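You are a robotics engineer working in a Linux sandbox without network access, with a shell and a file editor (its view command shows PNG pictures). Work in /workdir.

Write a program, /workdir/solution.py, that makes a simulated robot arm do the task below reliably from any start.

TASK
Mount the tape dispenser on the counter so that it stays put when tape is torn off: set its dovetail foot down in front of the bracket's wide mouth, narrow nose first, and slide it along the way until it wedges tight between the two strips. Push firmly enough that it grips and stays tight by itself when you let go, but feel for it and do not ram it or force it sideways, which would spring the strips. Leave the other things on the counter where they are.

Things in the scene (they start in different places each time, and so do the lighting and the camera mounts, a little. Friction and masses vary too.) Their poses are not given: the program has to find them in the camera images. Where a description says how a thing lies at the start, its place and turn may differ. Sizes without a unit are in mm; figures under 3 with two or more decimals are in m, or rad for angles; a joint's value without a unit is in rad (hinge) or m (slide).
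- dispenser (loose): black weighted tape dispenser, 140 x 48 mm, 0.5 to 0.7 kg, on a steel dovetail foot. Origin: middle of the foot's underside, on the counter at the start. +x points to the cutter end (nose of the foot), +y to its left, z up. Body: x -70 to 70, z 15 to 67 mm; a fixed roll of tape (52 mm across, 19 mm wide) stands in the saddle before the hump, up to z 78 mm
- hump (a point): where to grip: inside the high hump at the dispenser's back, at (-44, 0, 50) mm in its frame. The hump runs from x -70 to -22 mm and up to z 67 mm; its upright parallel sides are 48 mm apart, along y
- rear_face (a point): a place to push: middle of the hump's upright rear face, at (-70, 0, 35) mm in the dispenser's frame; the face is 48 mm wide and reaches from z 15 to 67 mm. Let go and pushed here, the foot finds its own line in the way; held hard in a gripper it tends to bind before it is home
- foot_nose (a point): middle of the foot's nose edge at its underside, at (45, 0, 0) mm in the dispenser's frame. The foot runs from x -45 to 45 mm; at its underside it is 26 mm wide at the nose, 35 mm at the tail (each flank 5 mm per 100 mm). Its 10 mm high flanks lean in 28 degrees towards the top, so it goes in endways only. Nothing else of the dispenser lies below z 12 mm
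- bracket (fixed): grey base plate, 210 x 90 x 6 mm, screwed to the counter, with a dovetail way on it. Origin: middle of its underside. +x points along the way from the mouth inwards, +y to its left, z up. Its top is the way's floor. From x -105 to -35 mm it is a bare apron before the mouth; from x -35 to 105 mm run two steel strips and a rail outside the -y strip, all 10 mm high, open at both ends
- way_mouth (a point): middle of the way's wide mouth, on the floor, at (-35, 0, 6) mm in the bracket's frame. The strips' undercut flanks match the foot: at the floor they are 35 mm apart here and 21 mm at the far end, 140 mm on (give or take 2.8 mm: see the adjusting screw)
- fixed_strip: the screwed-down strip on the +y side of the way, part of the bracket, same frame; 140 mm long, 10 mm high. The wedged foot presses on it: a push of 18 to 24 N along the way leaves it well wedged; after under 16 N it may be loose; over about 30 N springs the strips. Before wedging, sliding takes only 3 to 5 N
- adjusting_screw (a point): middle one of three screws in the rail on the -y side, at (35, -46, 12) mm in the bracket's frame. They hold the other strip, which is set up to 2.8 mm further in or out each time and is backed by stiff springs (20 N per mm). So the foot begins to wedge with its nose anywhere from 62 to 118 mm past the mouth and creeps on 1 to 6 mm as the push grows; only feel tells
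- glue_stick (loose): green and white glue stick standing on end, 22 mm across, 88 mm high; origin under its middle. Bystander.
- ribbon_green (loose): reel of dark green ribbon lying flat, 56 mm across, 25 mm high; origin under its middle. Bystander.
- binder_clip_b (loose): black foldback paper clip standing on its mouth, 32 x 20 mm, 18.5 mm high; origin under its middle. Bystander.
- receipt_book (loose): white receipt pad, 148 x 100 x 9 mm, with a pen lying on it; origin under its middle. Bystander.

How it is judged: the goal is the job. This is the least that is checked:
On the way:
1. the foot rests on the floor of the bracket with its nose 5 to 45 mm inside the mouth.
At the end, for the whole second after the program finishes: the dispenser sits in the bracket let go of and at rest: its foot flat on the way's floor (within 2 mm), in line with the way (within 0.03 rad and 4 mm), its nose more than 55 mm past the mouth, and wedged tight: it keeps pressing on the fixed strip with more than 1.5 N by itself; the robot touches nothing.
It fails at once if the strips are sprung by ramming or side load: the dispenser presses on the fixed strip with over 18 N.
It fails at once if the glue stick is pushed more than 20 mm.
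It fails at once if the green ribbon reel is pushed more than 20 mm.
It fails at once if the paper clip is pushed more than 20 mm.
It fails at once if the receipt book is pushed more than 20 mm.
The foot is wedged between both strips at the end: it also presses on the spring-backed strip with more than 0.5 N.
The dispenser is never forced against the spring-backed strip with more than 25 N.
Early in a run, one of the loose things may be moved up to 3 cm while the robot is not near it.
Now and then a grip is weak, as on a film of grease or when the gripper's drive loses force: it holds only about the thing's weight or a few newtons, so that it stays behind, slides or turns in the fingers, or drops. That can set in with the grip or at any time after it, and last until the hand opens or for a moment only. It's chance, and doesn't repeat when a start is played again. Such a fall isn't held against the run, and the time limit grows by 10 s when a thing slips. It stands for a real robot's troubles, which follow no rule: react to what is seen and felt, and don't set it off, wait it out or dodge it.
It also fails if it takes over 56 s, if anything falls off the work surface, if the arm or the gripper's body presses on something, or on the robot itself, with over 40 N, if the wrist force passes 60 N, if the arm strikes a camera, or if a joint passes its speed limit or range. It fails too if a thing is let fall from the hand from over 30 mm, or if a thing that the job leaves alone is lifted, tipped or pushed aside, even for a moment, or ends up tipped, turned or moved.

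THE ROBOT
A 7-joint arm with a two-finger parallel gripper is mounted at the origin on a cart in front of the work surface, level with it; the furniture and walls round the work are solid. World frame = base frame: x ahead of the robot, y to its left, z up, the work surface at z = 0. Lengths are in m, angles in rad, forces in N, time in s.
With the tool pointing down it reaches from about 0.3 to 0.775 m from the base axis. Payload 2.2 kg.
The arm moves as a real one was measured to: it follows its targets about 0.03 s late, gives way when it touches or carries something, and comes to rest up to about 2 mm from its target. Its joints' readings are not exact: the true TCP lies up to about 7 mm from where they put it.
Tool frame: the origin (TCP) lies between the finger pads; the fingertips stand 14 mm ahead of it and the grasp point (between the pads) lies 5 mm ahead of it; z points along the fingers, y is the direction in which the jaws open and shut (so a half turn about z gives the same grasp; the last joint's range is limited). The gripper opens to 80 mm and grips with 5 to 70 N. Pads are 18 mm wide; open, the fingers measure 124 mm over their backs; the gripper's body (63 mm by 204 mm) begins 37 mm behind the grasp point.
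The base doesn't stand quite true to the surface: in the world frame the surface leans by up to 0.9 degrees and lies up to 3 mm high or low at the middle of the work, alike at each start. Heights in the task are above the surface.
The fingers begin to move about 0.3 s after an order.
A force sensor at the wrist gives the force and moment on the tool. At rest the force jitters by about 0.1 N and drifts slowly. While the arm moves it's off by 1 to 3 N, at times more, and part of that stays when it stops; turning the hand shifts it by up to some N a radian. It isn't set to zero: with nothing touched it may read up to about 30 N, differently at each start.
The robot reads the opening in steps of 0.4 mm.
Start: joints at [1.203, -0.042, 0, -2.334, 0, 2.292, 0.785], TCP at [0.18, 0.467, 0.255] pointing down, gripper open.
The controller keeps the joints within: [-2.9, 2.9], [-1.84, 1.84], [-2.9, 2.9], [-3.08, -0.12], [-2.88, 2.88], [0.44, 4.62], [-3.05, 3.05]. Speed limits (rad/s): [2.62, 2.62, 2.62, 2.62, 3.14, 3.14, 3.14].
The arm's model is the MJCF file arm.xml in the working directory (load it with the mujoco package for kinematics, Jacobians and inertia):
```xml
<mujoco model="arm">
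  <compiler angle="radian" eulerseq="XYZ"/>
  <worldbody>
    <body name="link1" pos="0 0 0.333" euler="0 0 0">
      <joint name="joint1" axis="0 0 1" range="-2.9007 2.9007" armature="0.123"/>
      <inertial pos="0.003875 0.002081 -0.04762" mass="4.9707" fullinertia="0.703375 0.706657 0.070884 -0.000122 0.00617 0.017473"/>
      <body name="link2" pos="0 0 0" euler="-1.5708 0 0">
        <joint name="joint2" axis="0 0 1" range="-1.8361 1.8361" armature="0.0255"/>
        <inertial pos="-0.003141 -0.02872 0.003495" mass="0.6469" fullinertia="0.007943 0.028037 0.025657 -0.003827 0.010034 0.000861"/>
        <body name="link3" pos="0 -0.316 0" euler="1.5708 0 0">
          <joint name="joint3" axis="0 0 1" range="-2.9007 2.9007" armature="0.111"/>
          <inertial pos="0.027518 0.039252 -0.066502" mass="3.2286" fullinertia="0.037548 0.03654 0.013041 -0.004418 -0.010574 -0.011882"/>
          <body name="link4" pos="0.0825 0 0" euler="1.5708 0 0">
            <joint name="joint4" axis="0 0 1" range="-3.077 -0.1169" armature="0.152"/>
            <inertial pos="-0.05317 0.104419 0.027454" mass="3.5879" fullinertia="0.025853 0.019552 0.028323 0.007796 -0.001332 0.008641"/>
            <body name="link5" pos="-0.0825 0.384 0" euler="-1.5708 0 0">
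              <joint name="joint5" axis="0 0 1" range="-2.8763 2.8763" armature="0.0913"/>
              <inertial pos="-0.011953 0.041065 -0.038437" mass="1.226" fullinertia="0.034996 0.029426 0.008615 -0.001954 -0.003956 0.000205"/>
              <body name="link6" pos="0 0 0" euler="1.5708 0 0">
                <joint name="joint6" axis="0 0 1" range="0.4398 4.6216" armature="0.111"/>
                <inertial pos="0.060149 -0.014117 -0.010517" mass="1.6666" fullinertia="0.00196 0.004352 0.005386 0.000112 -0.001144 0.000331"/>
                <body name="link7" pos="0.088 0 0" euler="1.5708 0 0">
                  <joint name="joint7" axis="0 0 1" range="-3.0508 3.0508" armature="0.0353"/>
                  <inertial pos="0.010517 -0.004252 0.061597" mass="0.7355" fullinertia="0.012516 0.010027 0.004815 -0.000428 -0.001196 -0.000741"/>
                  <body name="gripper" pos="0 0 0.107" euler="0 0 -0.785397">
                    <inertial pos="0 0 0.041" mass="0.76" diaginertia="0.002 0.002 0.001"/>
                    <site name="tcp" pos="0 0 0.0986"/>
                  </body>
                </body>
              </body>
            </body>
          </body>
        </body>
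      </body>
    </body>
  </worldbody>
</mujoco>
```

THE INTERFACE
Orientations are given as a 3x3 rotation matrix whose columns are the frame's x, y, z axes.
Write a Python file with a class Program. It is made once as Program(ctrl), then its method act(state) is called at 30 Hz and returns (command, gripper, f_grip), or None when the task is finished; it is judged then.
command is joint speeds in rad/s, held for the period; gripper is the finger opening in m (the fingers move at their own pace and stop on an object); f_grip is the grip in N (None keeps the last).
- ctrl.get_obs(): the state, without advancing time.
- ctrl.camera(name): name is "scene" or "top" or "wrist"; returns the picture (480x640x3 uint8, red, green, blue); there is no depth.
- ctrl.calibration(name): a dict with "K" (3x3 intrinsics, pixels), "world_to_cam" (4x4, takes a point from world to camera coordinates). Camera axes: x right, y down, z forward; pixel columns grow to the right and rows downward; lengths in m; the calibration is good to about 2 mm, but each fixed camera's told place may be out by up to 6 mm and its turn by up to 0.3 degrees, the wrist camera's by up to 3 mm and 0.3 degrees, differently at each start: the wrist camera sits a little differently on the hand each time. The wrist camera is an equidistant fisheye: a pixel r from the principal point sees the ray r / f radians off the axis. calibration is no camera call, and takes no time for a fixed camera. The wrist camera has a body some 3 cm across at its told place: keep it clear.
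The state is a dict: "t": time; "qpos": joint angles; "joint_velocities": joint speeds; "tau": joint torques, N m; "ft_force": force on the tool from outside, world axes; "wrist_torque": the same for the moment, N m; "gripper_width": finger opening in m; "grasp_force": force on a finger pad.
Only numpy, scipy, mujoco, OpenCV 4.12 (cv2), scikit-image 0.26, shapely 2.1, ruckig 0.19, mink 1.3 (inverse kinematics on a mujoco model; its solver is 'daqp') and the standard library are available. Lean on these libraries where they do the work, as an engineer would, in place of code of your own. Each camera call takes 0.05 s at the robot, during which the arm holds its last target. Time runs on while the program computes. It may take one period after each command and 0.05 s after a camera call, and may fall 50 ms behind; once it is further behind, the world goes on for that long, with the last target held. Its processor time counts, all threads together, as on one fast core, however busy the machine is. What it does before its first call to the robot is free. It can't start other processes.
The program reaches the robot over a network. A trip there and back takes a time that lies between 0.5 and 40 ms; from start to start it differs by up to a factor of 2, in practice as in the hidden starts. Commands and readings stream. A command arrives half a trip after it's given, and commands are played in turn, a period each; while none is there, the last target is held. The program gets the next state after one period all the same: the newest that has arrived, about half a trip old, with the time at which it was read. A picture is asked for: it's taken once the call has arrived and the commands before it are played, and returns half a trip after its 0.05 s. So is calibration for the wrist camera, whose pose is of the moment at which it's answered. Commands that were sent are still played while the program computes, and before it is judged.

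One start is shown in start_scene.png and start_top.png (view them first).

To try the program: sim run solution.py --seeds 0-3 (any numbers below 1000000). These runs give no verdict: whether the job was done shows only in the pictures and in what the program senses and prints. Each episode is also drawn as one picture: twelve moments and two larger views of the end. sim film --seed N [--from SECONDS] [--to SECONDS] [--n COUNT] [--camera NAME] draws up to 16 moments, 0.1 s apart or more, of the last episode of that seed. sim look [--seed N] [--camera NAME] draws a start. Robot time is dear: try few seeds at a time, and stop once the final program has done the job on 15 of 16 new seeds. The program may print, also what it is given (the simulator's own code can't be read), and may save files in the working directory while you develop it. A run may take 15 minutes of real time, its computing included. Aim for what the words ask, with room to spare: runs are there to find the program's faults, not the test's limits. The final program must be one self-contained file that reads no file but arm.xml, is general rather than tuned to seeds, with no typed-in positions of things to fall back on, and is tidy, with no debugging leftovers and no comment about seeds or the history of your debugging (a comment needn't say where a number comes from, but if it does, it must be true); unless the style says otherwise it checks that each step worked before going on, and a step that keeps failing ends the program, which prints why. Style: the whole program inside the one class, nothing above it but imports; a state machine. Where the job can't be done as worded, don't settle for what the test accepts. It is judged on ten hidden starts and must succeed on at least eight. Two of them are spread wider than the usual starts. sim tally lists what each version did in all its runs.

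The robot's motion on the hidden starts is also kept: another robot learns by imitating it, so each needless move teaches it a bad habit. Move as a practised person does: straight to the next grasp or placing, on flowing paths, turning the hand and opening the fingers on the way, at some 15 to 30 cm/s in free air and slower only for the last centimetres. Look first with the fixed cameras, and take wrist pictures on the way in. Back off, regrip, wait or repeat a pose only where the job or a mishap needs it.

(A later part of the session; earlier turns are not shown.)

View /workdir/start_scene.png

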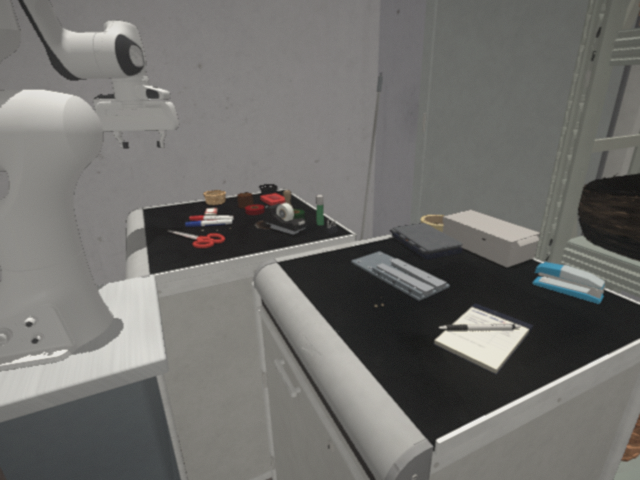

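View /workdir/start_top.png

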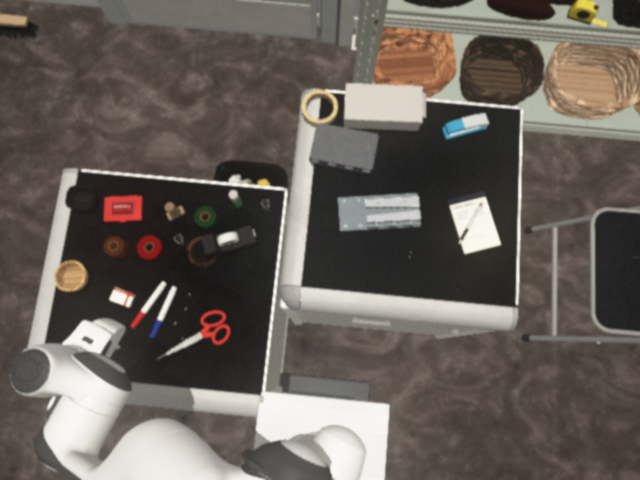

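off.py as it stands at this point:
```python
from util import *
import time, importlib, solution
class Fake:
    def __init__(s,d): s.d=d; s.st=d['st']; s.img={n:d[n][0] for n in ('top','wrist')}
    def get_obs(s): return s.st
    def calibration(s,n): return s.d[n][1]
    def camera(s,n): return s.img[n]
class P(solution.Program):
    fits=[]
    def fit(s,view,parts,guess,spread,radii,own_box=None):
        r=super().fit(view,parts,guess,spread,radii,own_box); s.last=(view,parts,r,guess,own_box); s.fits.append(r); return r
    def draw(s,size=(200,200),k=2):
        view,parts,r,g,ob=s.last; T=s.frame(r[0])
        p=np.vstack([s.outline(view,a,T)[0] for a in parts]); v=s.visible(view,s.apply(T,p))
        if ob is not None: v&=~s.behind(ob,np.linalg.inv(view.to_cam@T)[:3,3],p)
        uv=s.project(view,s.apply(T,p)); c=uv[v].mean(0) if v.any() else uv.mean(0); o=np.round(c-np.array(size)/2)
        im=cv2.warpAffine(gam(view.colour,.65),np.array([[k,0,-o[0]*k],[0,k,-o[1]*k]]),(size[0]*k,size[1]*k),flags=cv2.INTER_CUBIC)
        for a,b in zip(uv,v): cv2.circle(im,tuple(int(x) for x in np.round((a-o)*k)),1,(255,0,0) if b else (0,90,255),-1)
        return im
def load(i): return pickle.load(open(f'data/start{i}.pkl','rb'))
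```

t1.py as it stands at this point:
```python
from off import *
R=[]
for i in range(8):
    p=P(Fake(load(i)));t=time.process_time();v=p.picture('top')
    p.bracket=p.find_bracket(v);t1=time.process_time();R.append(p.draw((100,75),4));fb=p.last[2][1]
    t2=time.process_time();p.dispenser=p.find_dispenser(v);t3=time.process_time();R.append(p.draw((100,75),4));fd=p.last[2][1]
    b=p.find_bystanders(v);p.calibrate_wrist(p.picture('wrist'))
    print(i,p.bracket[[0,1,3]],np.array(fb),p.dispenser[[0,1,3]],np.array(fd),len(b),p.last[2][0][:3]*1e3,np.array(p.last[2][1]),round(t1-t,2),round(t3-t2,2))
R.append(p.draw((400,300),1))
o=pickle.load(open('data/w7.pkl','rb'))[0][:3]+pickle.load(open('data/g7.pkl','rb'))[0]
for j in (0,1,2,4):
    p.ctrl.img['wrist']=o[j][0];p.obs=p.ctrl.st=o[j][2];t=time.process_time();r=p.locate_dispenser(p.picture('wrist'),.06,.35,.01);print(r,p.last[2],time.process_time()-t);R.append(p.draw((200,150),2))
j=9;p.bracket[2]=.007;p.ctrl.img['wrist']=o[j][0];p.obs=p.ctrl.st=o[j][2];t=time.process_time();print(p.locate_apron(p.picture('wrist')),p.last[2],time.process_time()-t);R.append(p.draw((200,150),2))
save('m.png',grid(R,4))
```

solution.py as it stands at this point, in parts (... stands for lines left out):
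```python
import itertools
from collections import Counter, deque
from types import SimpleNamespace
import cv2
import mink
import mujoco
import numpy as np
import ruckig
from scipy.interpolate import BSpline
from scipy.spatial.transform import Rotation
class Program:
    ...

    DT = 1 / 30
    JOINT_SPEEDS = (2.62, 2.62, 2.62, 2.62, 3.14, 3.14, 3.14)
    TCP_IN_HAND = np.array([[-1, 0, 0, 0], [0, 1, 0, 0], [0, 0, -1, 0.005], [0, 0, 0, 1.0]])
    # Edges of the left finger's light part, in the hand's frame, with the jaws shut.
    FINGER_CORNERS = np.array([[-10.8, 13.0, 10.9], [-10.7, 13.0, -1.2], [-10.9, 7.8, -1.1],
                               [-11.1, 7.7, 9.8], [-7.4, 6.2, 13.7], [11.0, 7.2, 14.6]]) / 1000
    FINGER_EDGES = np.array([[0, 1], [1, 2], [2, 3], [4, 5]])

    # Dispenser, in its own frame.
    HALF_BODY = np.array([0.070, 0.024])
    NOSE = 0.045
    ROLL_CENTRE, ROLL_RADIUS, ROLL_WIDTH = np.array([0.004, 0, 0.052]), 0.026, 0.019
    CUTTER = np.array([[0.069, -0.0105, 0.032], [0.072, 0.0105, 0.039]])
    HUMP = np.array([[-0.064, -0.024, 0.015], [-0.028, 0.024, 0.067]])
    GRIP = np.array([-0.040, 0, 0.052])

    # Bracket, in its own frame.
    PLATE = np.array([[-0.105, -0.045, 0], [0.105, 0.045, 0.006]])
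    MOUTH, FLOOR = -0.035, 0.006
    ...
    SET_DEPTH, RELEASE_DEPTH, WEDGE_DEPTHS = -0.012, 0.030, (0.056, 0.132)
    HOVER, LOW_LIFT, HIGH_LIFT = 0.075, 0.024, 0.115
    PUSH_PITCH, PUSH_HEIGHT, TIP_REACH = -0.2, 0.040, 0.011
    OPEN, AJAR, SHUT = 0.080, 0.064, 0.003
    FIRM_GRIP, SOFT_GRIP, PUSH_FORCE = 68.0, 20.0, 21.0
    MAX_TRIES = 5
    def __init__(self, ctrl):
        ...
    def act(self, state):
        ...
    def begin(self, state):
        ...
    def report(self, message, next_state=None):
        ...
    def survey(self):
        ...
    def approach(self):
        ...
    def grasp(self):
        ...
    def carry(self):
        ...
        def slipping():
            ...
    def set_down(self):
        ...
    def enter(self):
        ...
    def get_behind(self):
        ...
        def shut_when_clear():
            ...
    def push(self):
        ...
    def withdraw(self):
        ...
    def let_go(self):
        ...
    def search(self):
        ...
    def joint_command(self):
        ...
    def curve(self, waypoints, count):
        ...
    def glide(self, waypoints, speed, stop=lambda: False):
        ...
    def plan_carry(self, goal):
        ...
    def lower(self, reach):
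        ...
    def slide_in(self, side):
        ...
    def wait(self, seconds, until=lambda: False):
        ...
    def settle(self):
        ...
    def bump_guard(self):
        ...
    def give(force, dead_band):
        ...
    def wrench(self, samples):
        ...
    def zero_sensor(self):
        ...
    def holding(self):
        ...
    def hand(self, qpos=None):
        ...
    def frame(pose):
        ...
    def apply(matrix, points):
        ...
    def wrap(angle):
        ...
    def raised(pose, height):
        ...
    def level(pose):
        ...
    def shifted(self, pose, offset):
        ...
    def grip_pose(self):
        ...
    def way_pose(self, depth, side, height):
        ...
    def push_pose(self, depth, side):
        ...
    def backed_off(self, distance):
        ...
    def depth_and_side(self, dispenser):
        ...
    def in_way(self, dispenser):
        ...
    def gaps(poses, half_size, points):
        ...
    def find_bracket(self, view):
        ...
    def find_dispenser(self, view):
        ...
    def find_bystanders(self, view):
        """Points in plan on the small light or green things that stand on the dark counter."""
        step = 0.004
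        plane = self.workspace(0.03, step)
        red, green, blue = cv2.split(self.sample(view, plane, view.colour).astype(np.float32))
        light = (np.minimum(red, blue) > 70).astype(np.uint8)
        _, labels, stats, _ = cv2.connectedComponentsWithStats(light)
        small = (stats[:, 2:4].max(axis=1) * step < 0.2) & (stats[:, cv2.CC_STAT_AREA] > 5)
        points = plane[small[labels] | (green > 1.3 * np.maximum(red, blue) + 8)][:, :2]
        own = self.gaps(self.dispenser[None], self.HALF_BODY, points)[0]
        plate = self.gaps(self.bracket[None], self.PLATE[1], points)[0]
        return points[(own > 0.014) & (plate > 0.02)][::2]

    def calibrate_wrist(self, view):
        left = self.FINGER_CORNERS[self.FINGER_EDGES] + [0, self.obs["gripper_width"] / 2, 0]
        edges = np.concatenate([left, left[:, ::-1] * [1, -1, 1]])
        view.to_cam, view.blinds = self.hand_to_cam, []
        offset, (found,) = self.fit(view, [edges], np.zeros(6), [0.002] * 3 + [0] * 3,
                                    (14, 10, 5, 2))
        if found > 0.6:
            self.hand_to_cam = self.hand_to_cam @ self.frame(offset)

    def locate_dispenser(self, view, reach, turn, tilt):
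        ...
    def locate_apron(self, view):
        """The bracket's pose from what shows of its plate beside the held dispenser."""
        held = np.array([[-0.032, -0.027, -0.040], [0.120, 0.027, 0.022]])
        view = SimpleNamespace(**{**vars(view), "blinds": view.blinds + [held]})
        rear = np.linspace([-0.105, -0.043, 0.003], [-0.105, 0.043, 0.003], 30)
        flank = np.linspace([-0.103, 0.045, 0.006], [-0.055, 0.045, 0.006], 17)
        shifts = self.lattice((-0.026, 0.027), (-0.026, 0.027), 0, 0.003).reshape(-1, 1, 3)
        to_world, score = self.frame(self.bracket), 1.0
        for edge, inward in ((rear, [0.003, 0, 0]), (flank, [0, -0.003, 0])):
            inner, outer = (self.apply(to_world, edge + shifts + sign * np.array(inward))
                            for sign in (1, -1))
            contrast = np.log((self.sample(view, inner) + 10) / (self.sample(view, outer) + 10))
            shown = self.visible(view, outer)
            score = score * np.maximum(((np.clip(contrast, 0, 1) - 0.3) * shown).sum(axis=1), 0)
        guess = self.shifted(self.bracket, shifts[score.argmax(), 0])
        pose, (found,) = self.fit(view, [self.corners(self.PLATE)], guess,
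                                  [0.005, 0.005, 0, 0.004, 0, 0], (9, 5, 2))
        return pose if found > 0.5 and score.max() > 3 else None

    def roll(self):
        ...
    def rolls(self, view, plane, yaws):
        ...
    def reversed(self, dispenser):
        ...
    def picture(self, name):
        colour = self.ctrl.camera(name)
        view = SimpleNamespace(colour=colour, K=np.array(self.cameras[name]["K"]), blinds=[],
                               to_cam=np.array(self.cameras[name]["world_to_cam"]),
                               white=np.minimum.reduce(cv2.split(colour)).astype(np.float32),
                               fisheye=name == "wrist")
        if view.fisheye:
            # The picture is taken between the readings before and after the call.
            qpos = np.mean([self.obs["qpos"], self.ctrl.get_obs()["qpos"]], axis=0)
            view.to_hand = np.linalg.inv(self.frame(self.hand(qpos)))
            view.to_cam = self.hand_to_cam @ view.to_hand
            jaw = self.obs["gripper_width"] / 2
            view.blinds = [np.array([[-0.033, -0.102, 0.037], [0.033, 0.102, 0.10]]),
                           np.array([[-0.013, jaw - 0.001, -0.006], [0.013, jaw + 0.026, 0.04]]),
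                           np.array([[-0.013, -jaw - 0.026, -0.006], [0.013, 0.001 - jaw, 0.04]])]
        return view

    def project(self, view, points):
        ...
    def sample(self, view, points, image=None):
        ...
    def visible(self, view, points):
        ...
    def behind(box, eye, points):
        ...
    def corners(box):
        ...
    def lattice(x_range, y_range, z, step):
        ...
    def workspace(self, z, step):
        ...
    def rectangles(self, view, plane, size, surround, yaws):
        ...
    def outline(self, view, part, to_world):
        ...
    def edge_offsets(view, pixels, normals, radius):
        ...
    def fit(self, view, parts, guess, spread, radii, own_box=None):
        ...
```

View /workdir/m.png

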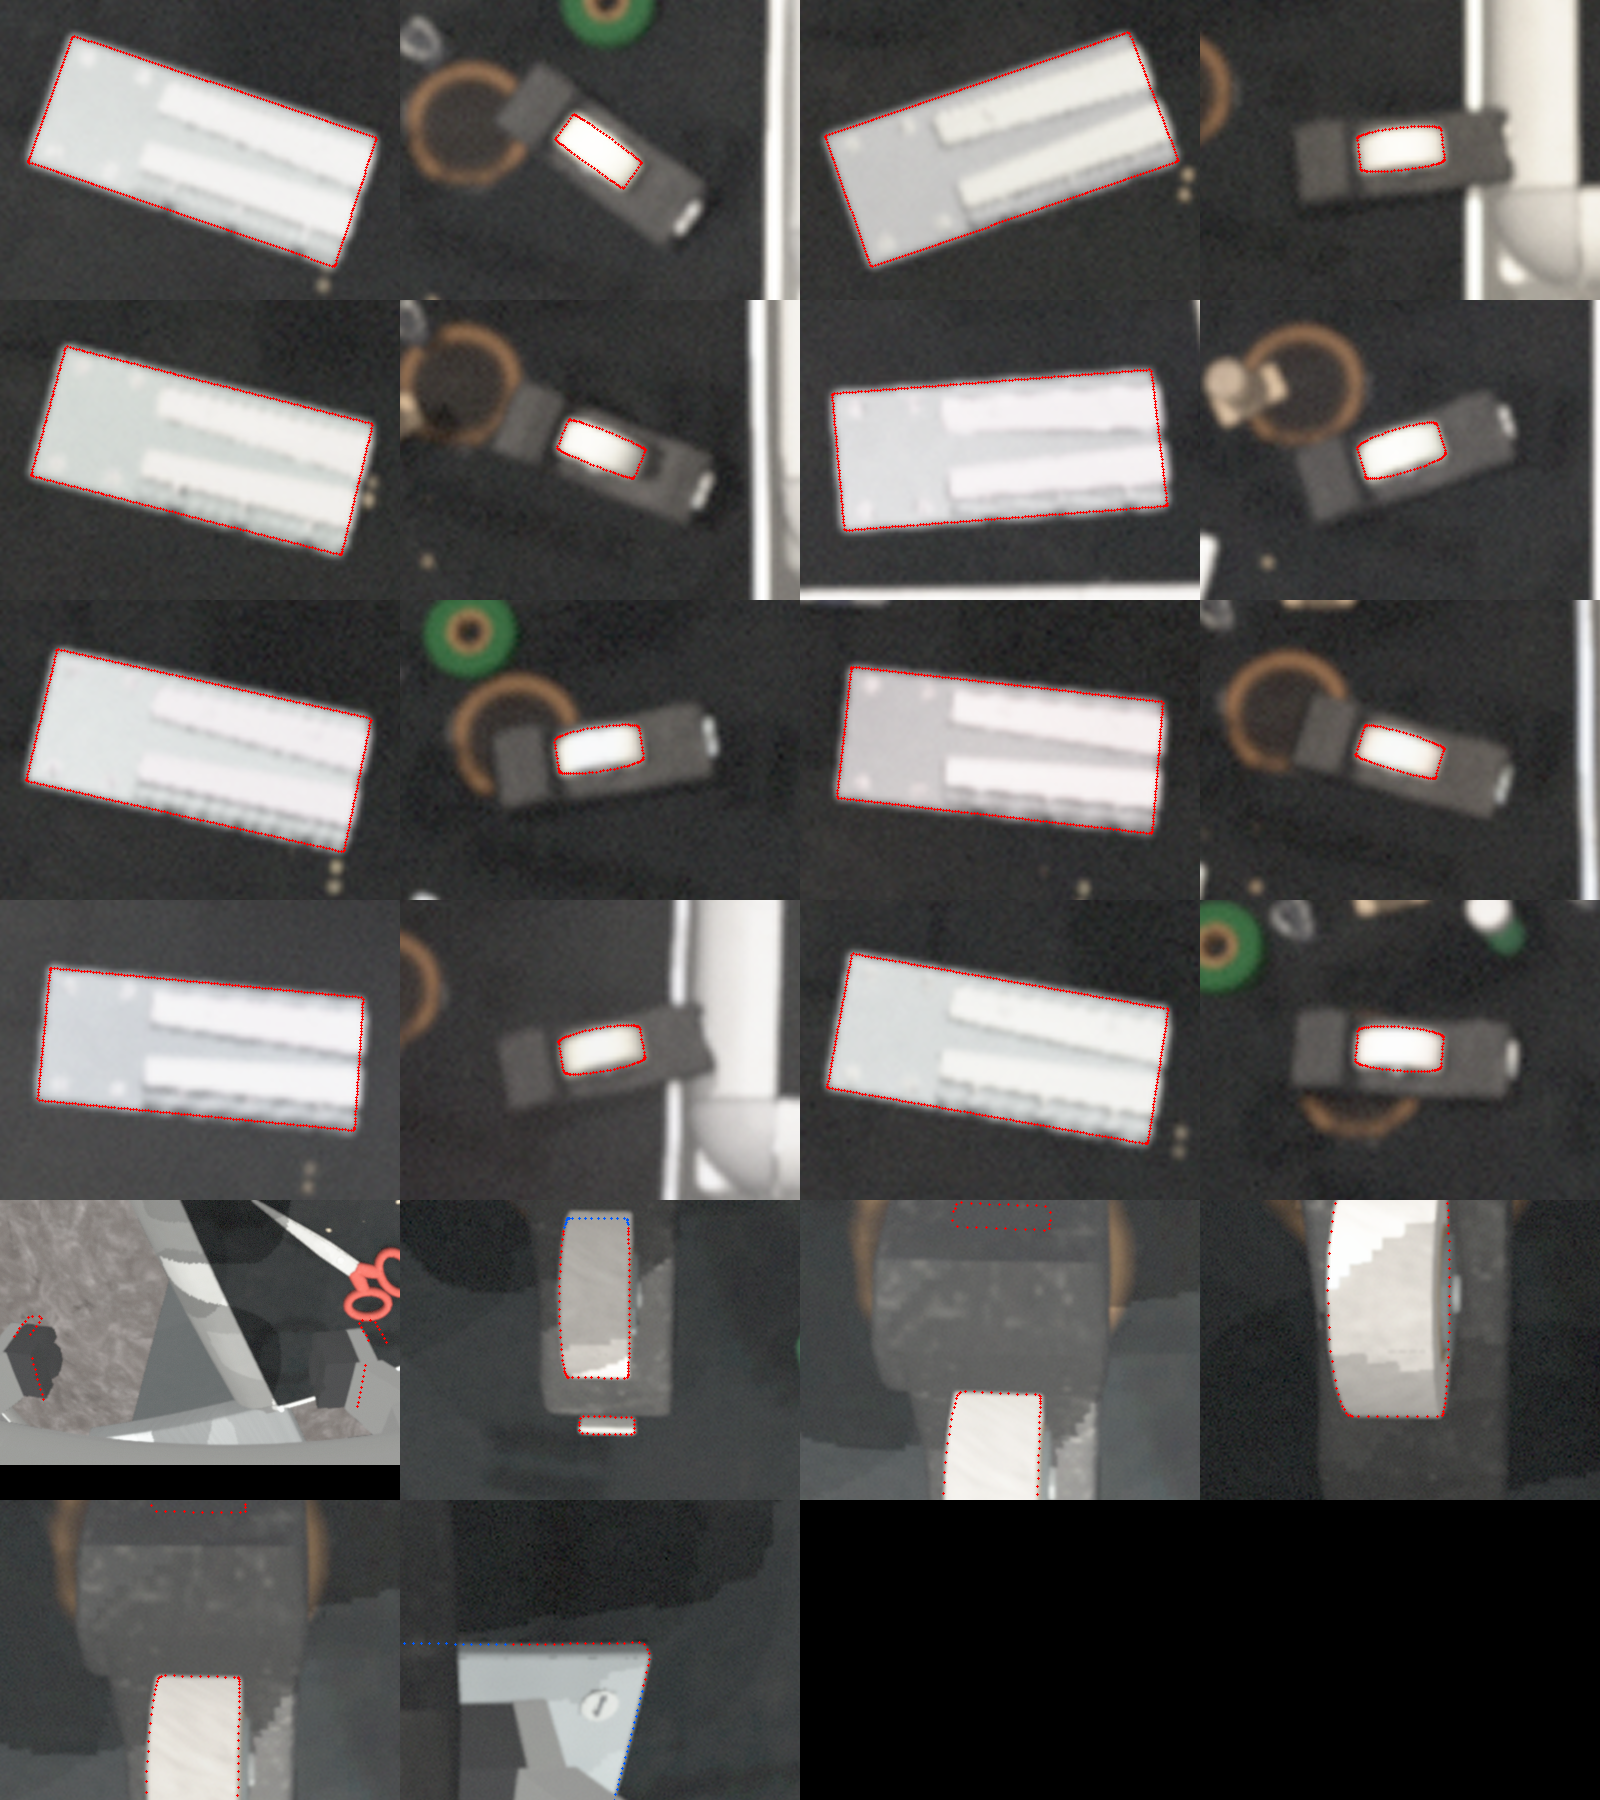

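```bash
cd /workdir; cat > ed.py <<'E'
def sub(*pairs):
    s=open('solution.py').read()
    for a,b in zip(pairs[::2],pairs[1::2]):
        assert s.count(a)==1,(s.count(a),a); s=s.replace(a,b)
    open('solution.py','w').write(s)
E
python3 - <<'E'
from ed import sub
sub("[left, left[:, ::-1] * [1, -1, 1]]","[left[:, ::-1], left * [1, -1, 1]]",
'''            view.blinds = [np.array([[-0.033, -0.102, 0.037], [0.033, 0.102, 0.10]]),
                           np.array([[-0.013, jaw - 0.001, -0.006], [0.013, jaw + 0.026, 0.04]]),
                           np.array([[-0.013, -jaw - 0.026, -0.006], [0.013, 0.001 - jaw, 0.04]])]
''','''            finger = self.FINGER_BOXES + [0, jaw, 0]
            view.blinds = [self.PALM_BOX, *finger, *(finger * [1, -1, 1])]
''',
'''[2, 3], [4, 5]])
''','''[2, 3], [4, 5]])
    # What hides things from the wrist camera, as boxes in the hand's frame.
    FINGER_BOXES = np.array([[[-12, 0, -3], [12, 14, 12]], [[-12, 0, 10], [12, 22, 37]]]) / 1000
    PALM_BOX = np.array([[-0.015, -0.102, 0.037], [0.033, 0.102, 0.100]])
    LOAD_BOX = np.array([[-0.030, -0.025, -0.040], [0.120, 0.025, 0.016]])
''',
'''        held = np.array([[-0.032, -0.027, -0.040], [0.120, 0.027, 0.022]])
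''','',"[held]","[self.LOAD_BOX]",
"return points[(own > 0.014) & (plate > 0.02)][::2]","""span = np.linalg.norm(self.bracket[:2] - self.dispenser[:2])
        return points[(own > 0.014) & (plate > 0.02) & (own + plate < span + 0.1)]""")
E
cat > t2.py <<'E'
from off import *
R=[]
for i in range(8):
    d=load(i);p=P(Fake(d));next(p.survey(),0)
    print(i,len(p.bystanders),p.last[2][0][:3]*1e3,np.array(p.last[2][1]))
    im=gam(ortho(*d['top'],0.2,0.8,-0.3,0.5,0.03,0.002)).copy();px=lambda a:(int((.5-a[1])/.002),int((.8-a[0])/.002))
    for a in p.bystanders: cv2.circle(im,px(a),1,(255,0,255),-1)
    p.target=p.grip_pose();t=time.process_time();path=p.plan_carry(p.way_pose(-.012,-.016,.024));print(len(path),time.process_time()-t)
    for a in p.curve(path,40): cv2.circle(im,px(a),2,(0,255,255),-1)
    R.append(im)
R.append(p.draw((400,300),1))
o=pickle.load(open('data/w7.pkl','rb'))[0][:3]+pickle.load(open('data/g7.pkl','rb'))[0]
for j in (0,1,2,4):
    p.ctrl.img['wrist']=o[j][0];p.obs=p.ctrl.st=o[j][2];r=p.locate_dispenser(p.picture('wrist'),.06,.35,.01);print(r,np.array(p.last[2][1]));R.append(p.draw((200,150),2))
j=9;p.bracket[2]=.007;p.ctrl.img['wrist']=o[j][0];p.obs=p.ctrl.st=o[j][2];print(p.locate_apron(p.picture('wrist')));R.append(p.draw((200,150),2))
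for j in range(10):
    p=P(Fake(d));p.ctrl.img['wrist']=o[j][0];p.obs=p.ctrl.st=o[j][2];p.calibrate_wrist(p.picture('wrist'));print(p.obs['gripper_width'],p.last[2][0][:3]*1e3,np.array(p.last[2][1]))
save('m.png',grid(R,4))
E
OMP_NUM_THREADS=1 OPENBLAS_NUM_THREADS=1 python3 t2.py
```

View /workdir/m.png

```text
0 222 [ 2.1099  1.4865 -0.3938] [0.8409]
5 0.0038101400000000174
1 19 [ 1.7783 -1.5306 -0.8575] [0.8864]
4 0.003011741999999984
2 70 [ 2.7448  0.6376 -1.4286] [0.8409]
4 0.003203405000000048
3 224 [ 0.3555  0.5675 -0.2055] [0.8864]
4 0.003976989999999958
4 234 [ 0.3453  0.5322 -3.6717] [0.8409]
4 0.007893876999999883
5 124 [-1.2974  1.012  -2.7432] [0.7273]
4 0.005946638000000171
6 9 [0.5655 1.371  0.7385] [0.8636]
4 0.004653610000000086
7 301 [ 0.6414 -0.4148 -0.8622] [0.7727]
4 0.00797052900000006
[ 0.4905  0.3138  0.0011  4.6812 -0.0096  0.0005] [0.9143 1.    ]
[ 0.4899  0.3129  0.0027  4.6829 -0.0085  0.0001] [0.8413 1.    ]
[ 0.492   0.3198  0.0089  4.672  -0.0016  0.0038] [0.9333 1.    ]
[ 0.4905  0.3147  0.004   4.6796 -0.0072  0.0009] [0.9688 1.    ]
[ 0.5932 -0.0706  0.007   4.522   0.      0.    ]
0.080136 [ 0.6647 -0.456  -0.8552] [0.8864]
0.080136 [ 0.6568 -0.4648 -0.7784] [0.8864]
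0.080136 [ 0.6674 -0.4612 -0.8774] [0.8864]
0.020034 [-1.5674  0.019   1.9738] [0.8864]
0.080136 [ 0.6653 -0.4578 -0.9131] [0.8864]
0.080136 [ 0.6502 -0.4584 -0.8596] [0.8864]
0.046872000000000004 [-0.3325 -0.2927  0.3742] [0.8864]
0.046872000000000004 [-0.3307 -0.2964  0.3904] [0.8864]
0.046872000000000004 [-0.5047 -0.2145  0.6465] [0.5682]
0.046872000000000004 [-0.3889 -0.2389  0.5629] [0.7045]
Traceback (most recent call last):
  File "/workdir/t2.py", line 18, in <module>
    save('m.png',grid(R,4))
                 ~~~~^^^^^
  File "/workdir/util.py", line 20, in grid
    R=list(R)+[R[0]*0]*(-len(R)%n);return np.vstack([np.hstack(R[i:i+n]) for i in range(0,len(R),n)])
                                                     ~~~~~~~~~^^^^^^^^^^
ValueError: all the input array dimensions except for the concatenation axis must match exactly, but along dimension 0, the array at index 0 has size 300 and the array at index 2 has size 301
```

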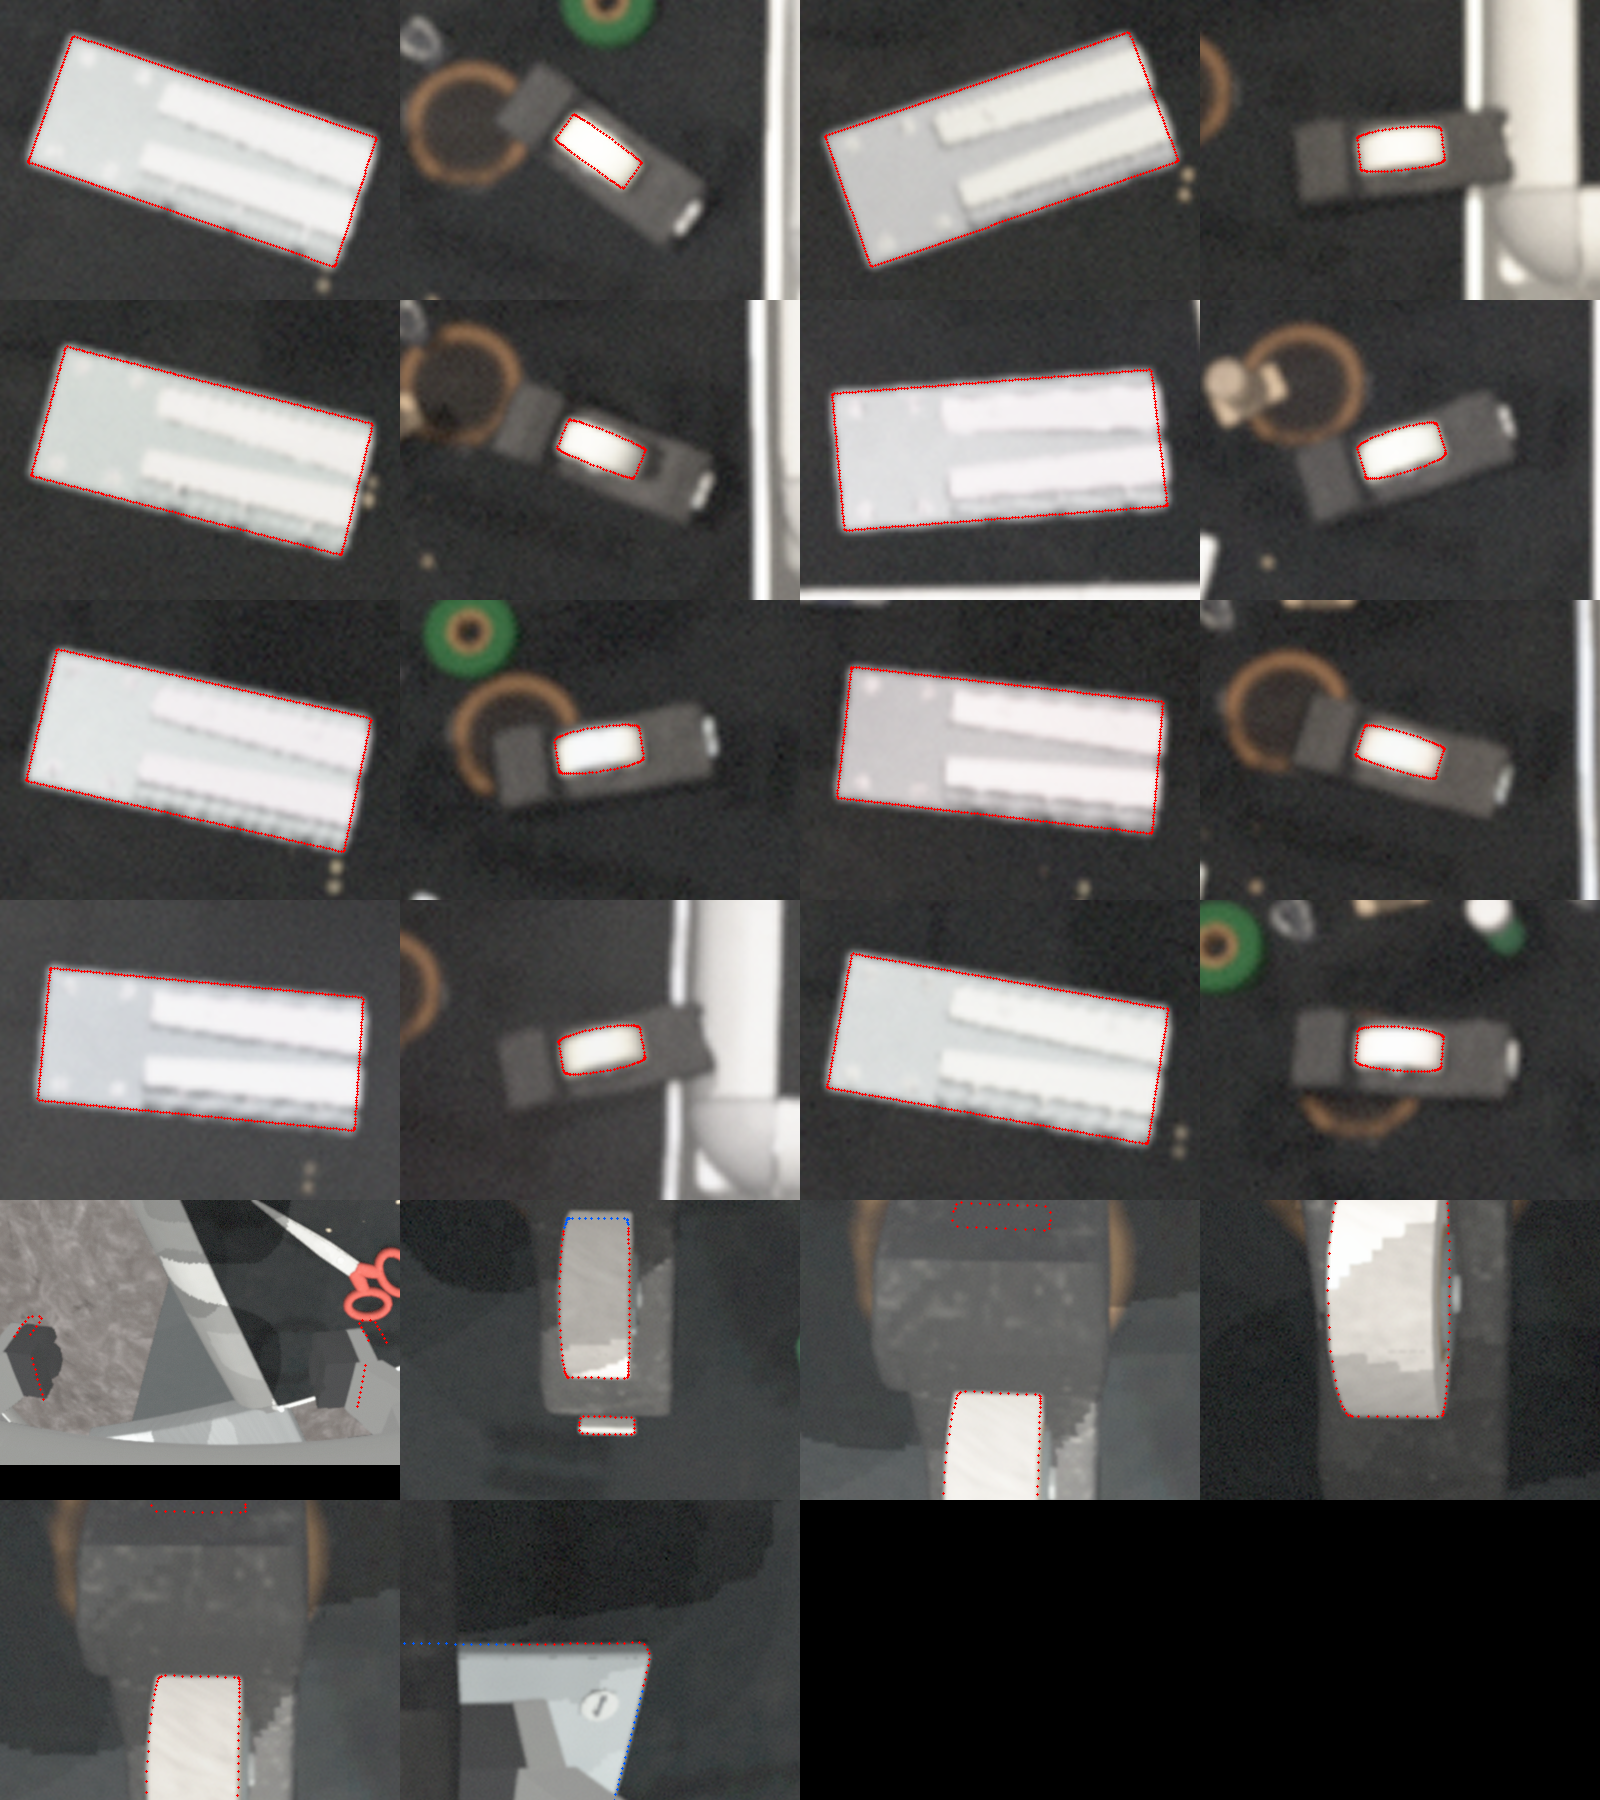

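```bash
cd /workdir; cat > t3.py <<'E'
from off import *
from scipy.optimize import least_squares
p=P(Fake(load(7)));next(p.survey(),0)
o=pickle.load(open('data/w7.pkl','rb'))[0][:4]+pickle.load(open('data/g7.pkl','rb'))[0][1:2]
V=[]
for a in o: p.ctrl.img['wrist']=a[0];p.obs=p.ctrl.st=a[2];V.append(p.picture('wrist'))
ang=np.linspace(0,2*np.pi,48,endpoint=False)
def parts(x):
    rim=np.array([.004,0,.052])+x[4]*np.c_[np.cos(ang),0*ang,np.sin(ang)]
    return [np.vstack([rim+[0,s*x[5]/2,0] for s in(-1,1)]),p.corners(np.array([[x[6],-x[7]+x[11],x[8]],[x[9],x[7]+x[11],x[10]]]))]
x=np.array([.492,.3198,.0089,4.672,.026,.019,.069,.0105,.032,.072,.039,0])
for r in (5,2,2):
    T=p.frame(np.r_[x[:4],0,0]);ob=[]
    for j,v in enumerate(V):
        for k,a in enumerate(parts(x)):
            P_,n=p.outline(v,a,T);uv=p.project(v,p.apply(T,P_));d,ok=p.edge_offsets(v,uv,n,r)
            ok&=~p.behind(p.HUMP,np.linalg.inv(v.to_cam@T)[:3,3],P_)
            if j==3 and k==0: ok&=P_[:,2]>.045
            ob.append((v,k,(uv+d[:,None]*n)[ok]))
    def res(x,l=False):
        T=p.frame(np.r_[x[:4],0,0]);R=[]
        for v,k,q in ob:
            h=cv2.convexHull(p.project(v,p.apply(T,parts(x)[k])).astype(np.float32));R.append([cv2.pointPolygonTest(h,tuple(map(float,a)),True) for a in q])
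        return R if l else np.concatenate(R)
    S=least_squares(res,x,jac=lambda x:np.array([(res(x+e)-res(x-e))/1e-4 for e in np.eye(len(x))*5e-5]).T,loss='soft_l1',f_scale=.5,x_scale=.001);x=S.x;print(x*1e3,np.array([np.std(a) for a in res(x,1)]))
E
python3 t3.py; sed -i 's/0.03,0.002)).copy()/0.03,0.002))[:300,:400].copy()/' t2.py; python3 t2.py >/dev/null
```

View /workdir/m.png

```text
[ 491.357   319.6468    6.885  4664.9493   26.5862   19.263    69.2021   10.4233   33.7061   71.2777   41.4184    0.7308] [1.1471 1.7216 1.9048 0.3673 1.687  0.3423 0.9998 1.9126 0.9462 0.3397]
[ 491.3254  319.6613    6.9399 4661.7011   26.3837   19.0086   69.0063   10.2212   34.1385   71.0043   41.4326    1.0774] [0.5732 0.2162 1.037  0.2797 0.9276 0.3071 0.8222 1.6621 0.8724 0.2076]
[ 491.3297  319.6612    6.9073 4660.064    26.3926   19.0116   68.947    10.2363   34.2009   70.9042   41.5708    1.2013] [0.5503 0.1725 1.1881 0.2519 0.8802 0.3474 0.9591 1.5887 0.8924 0.2054]
```

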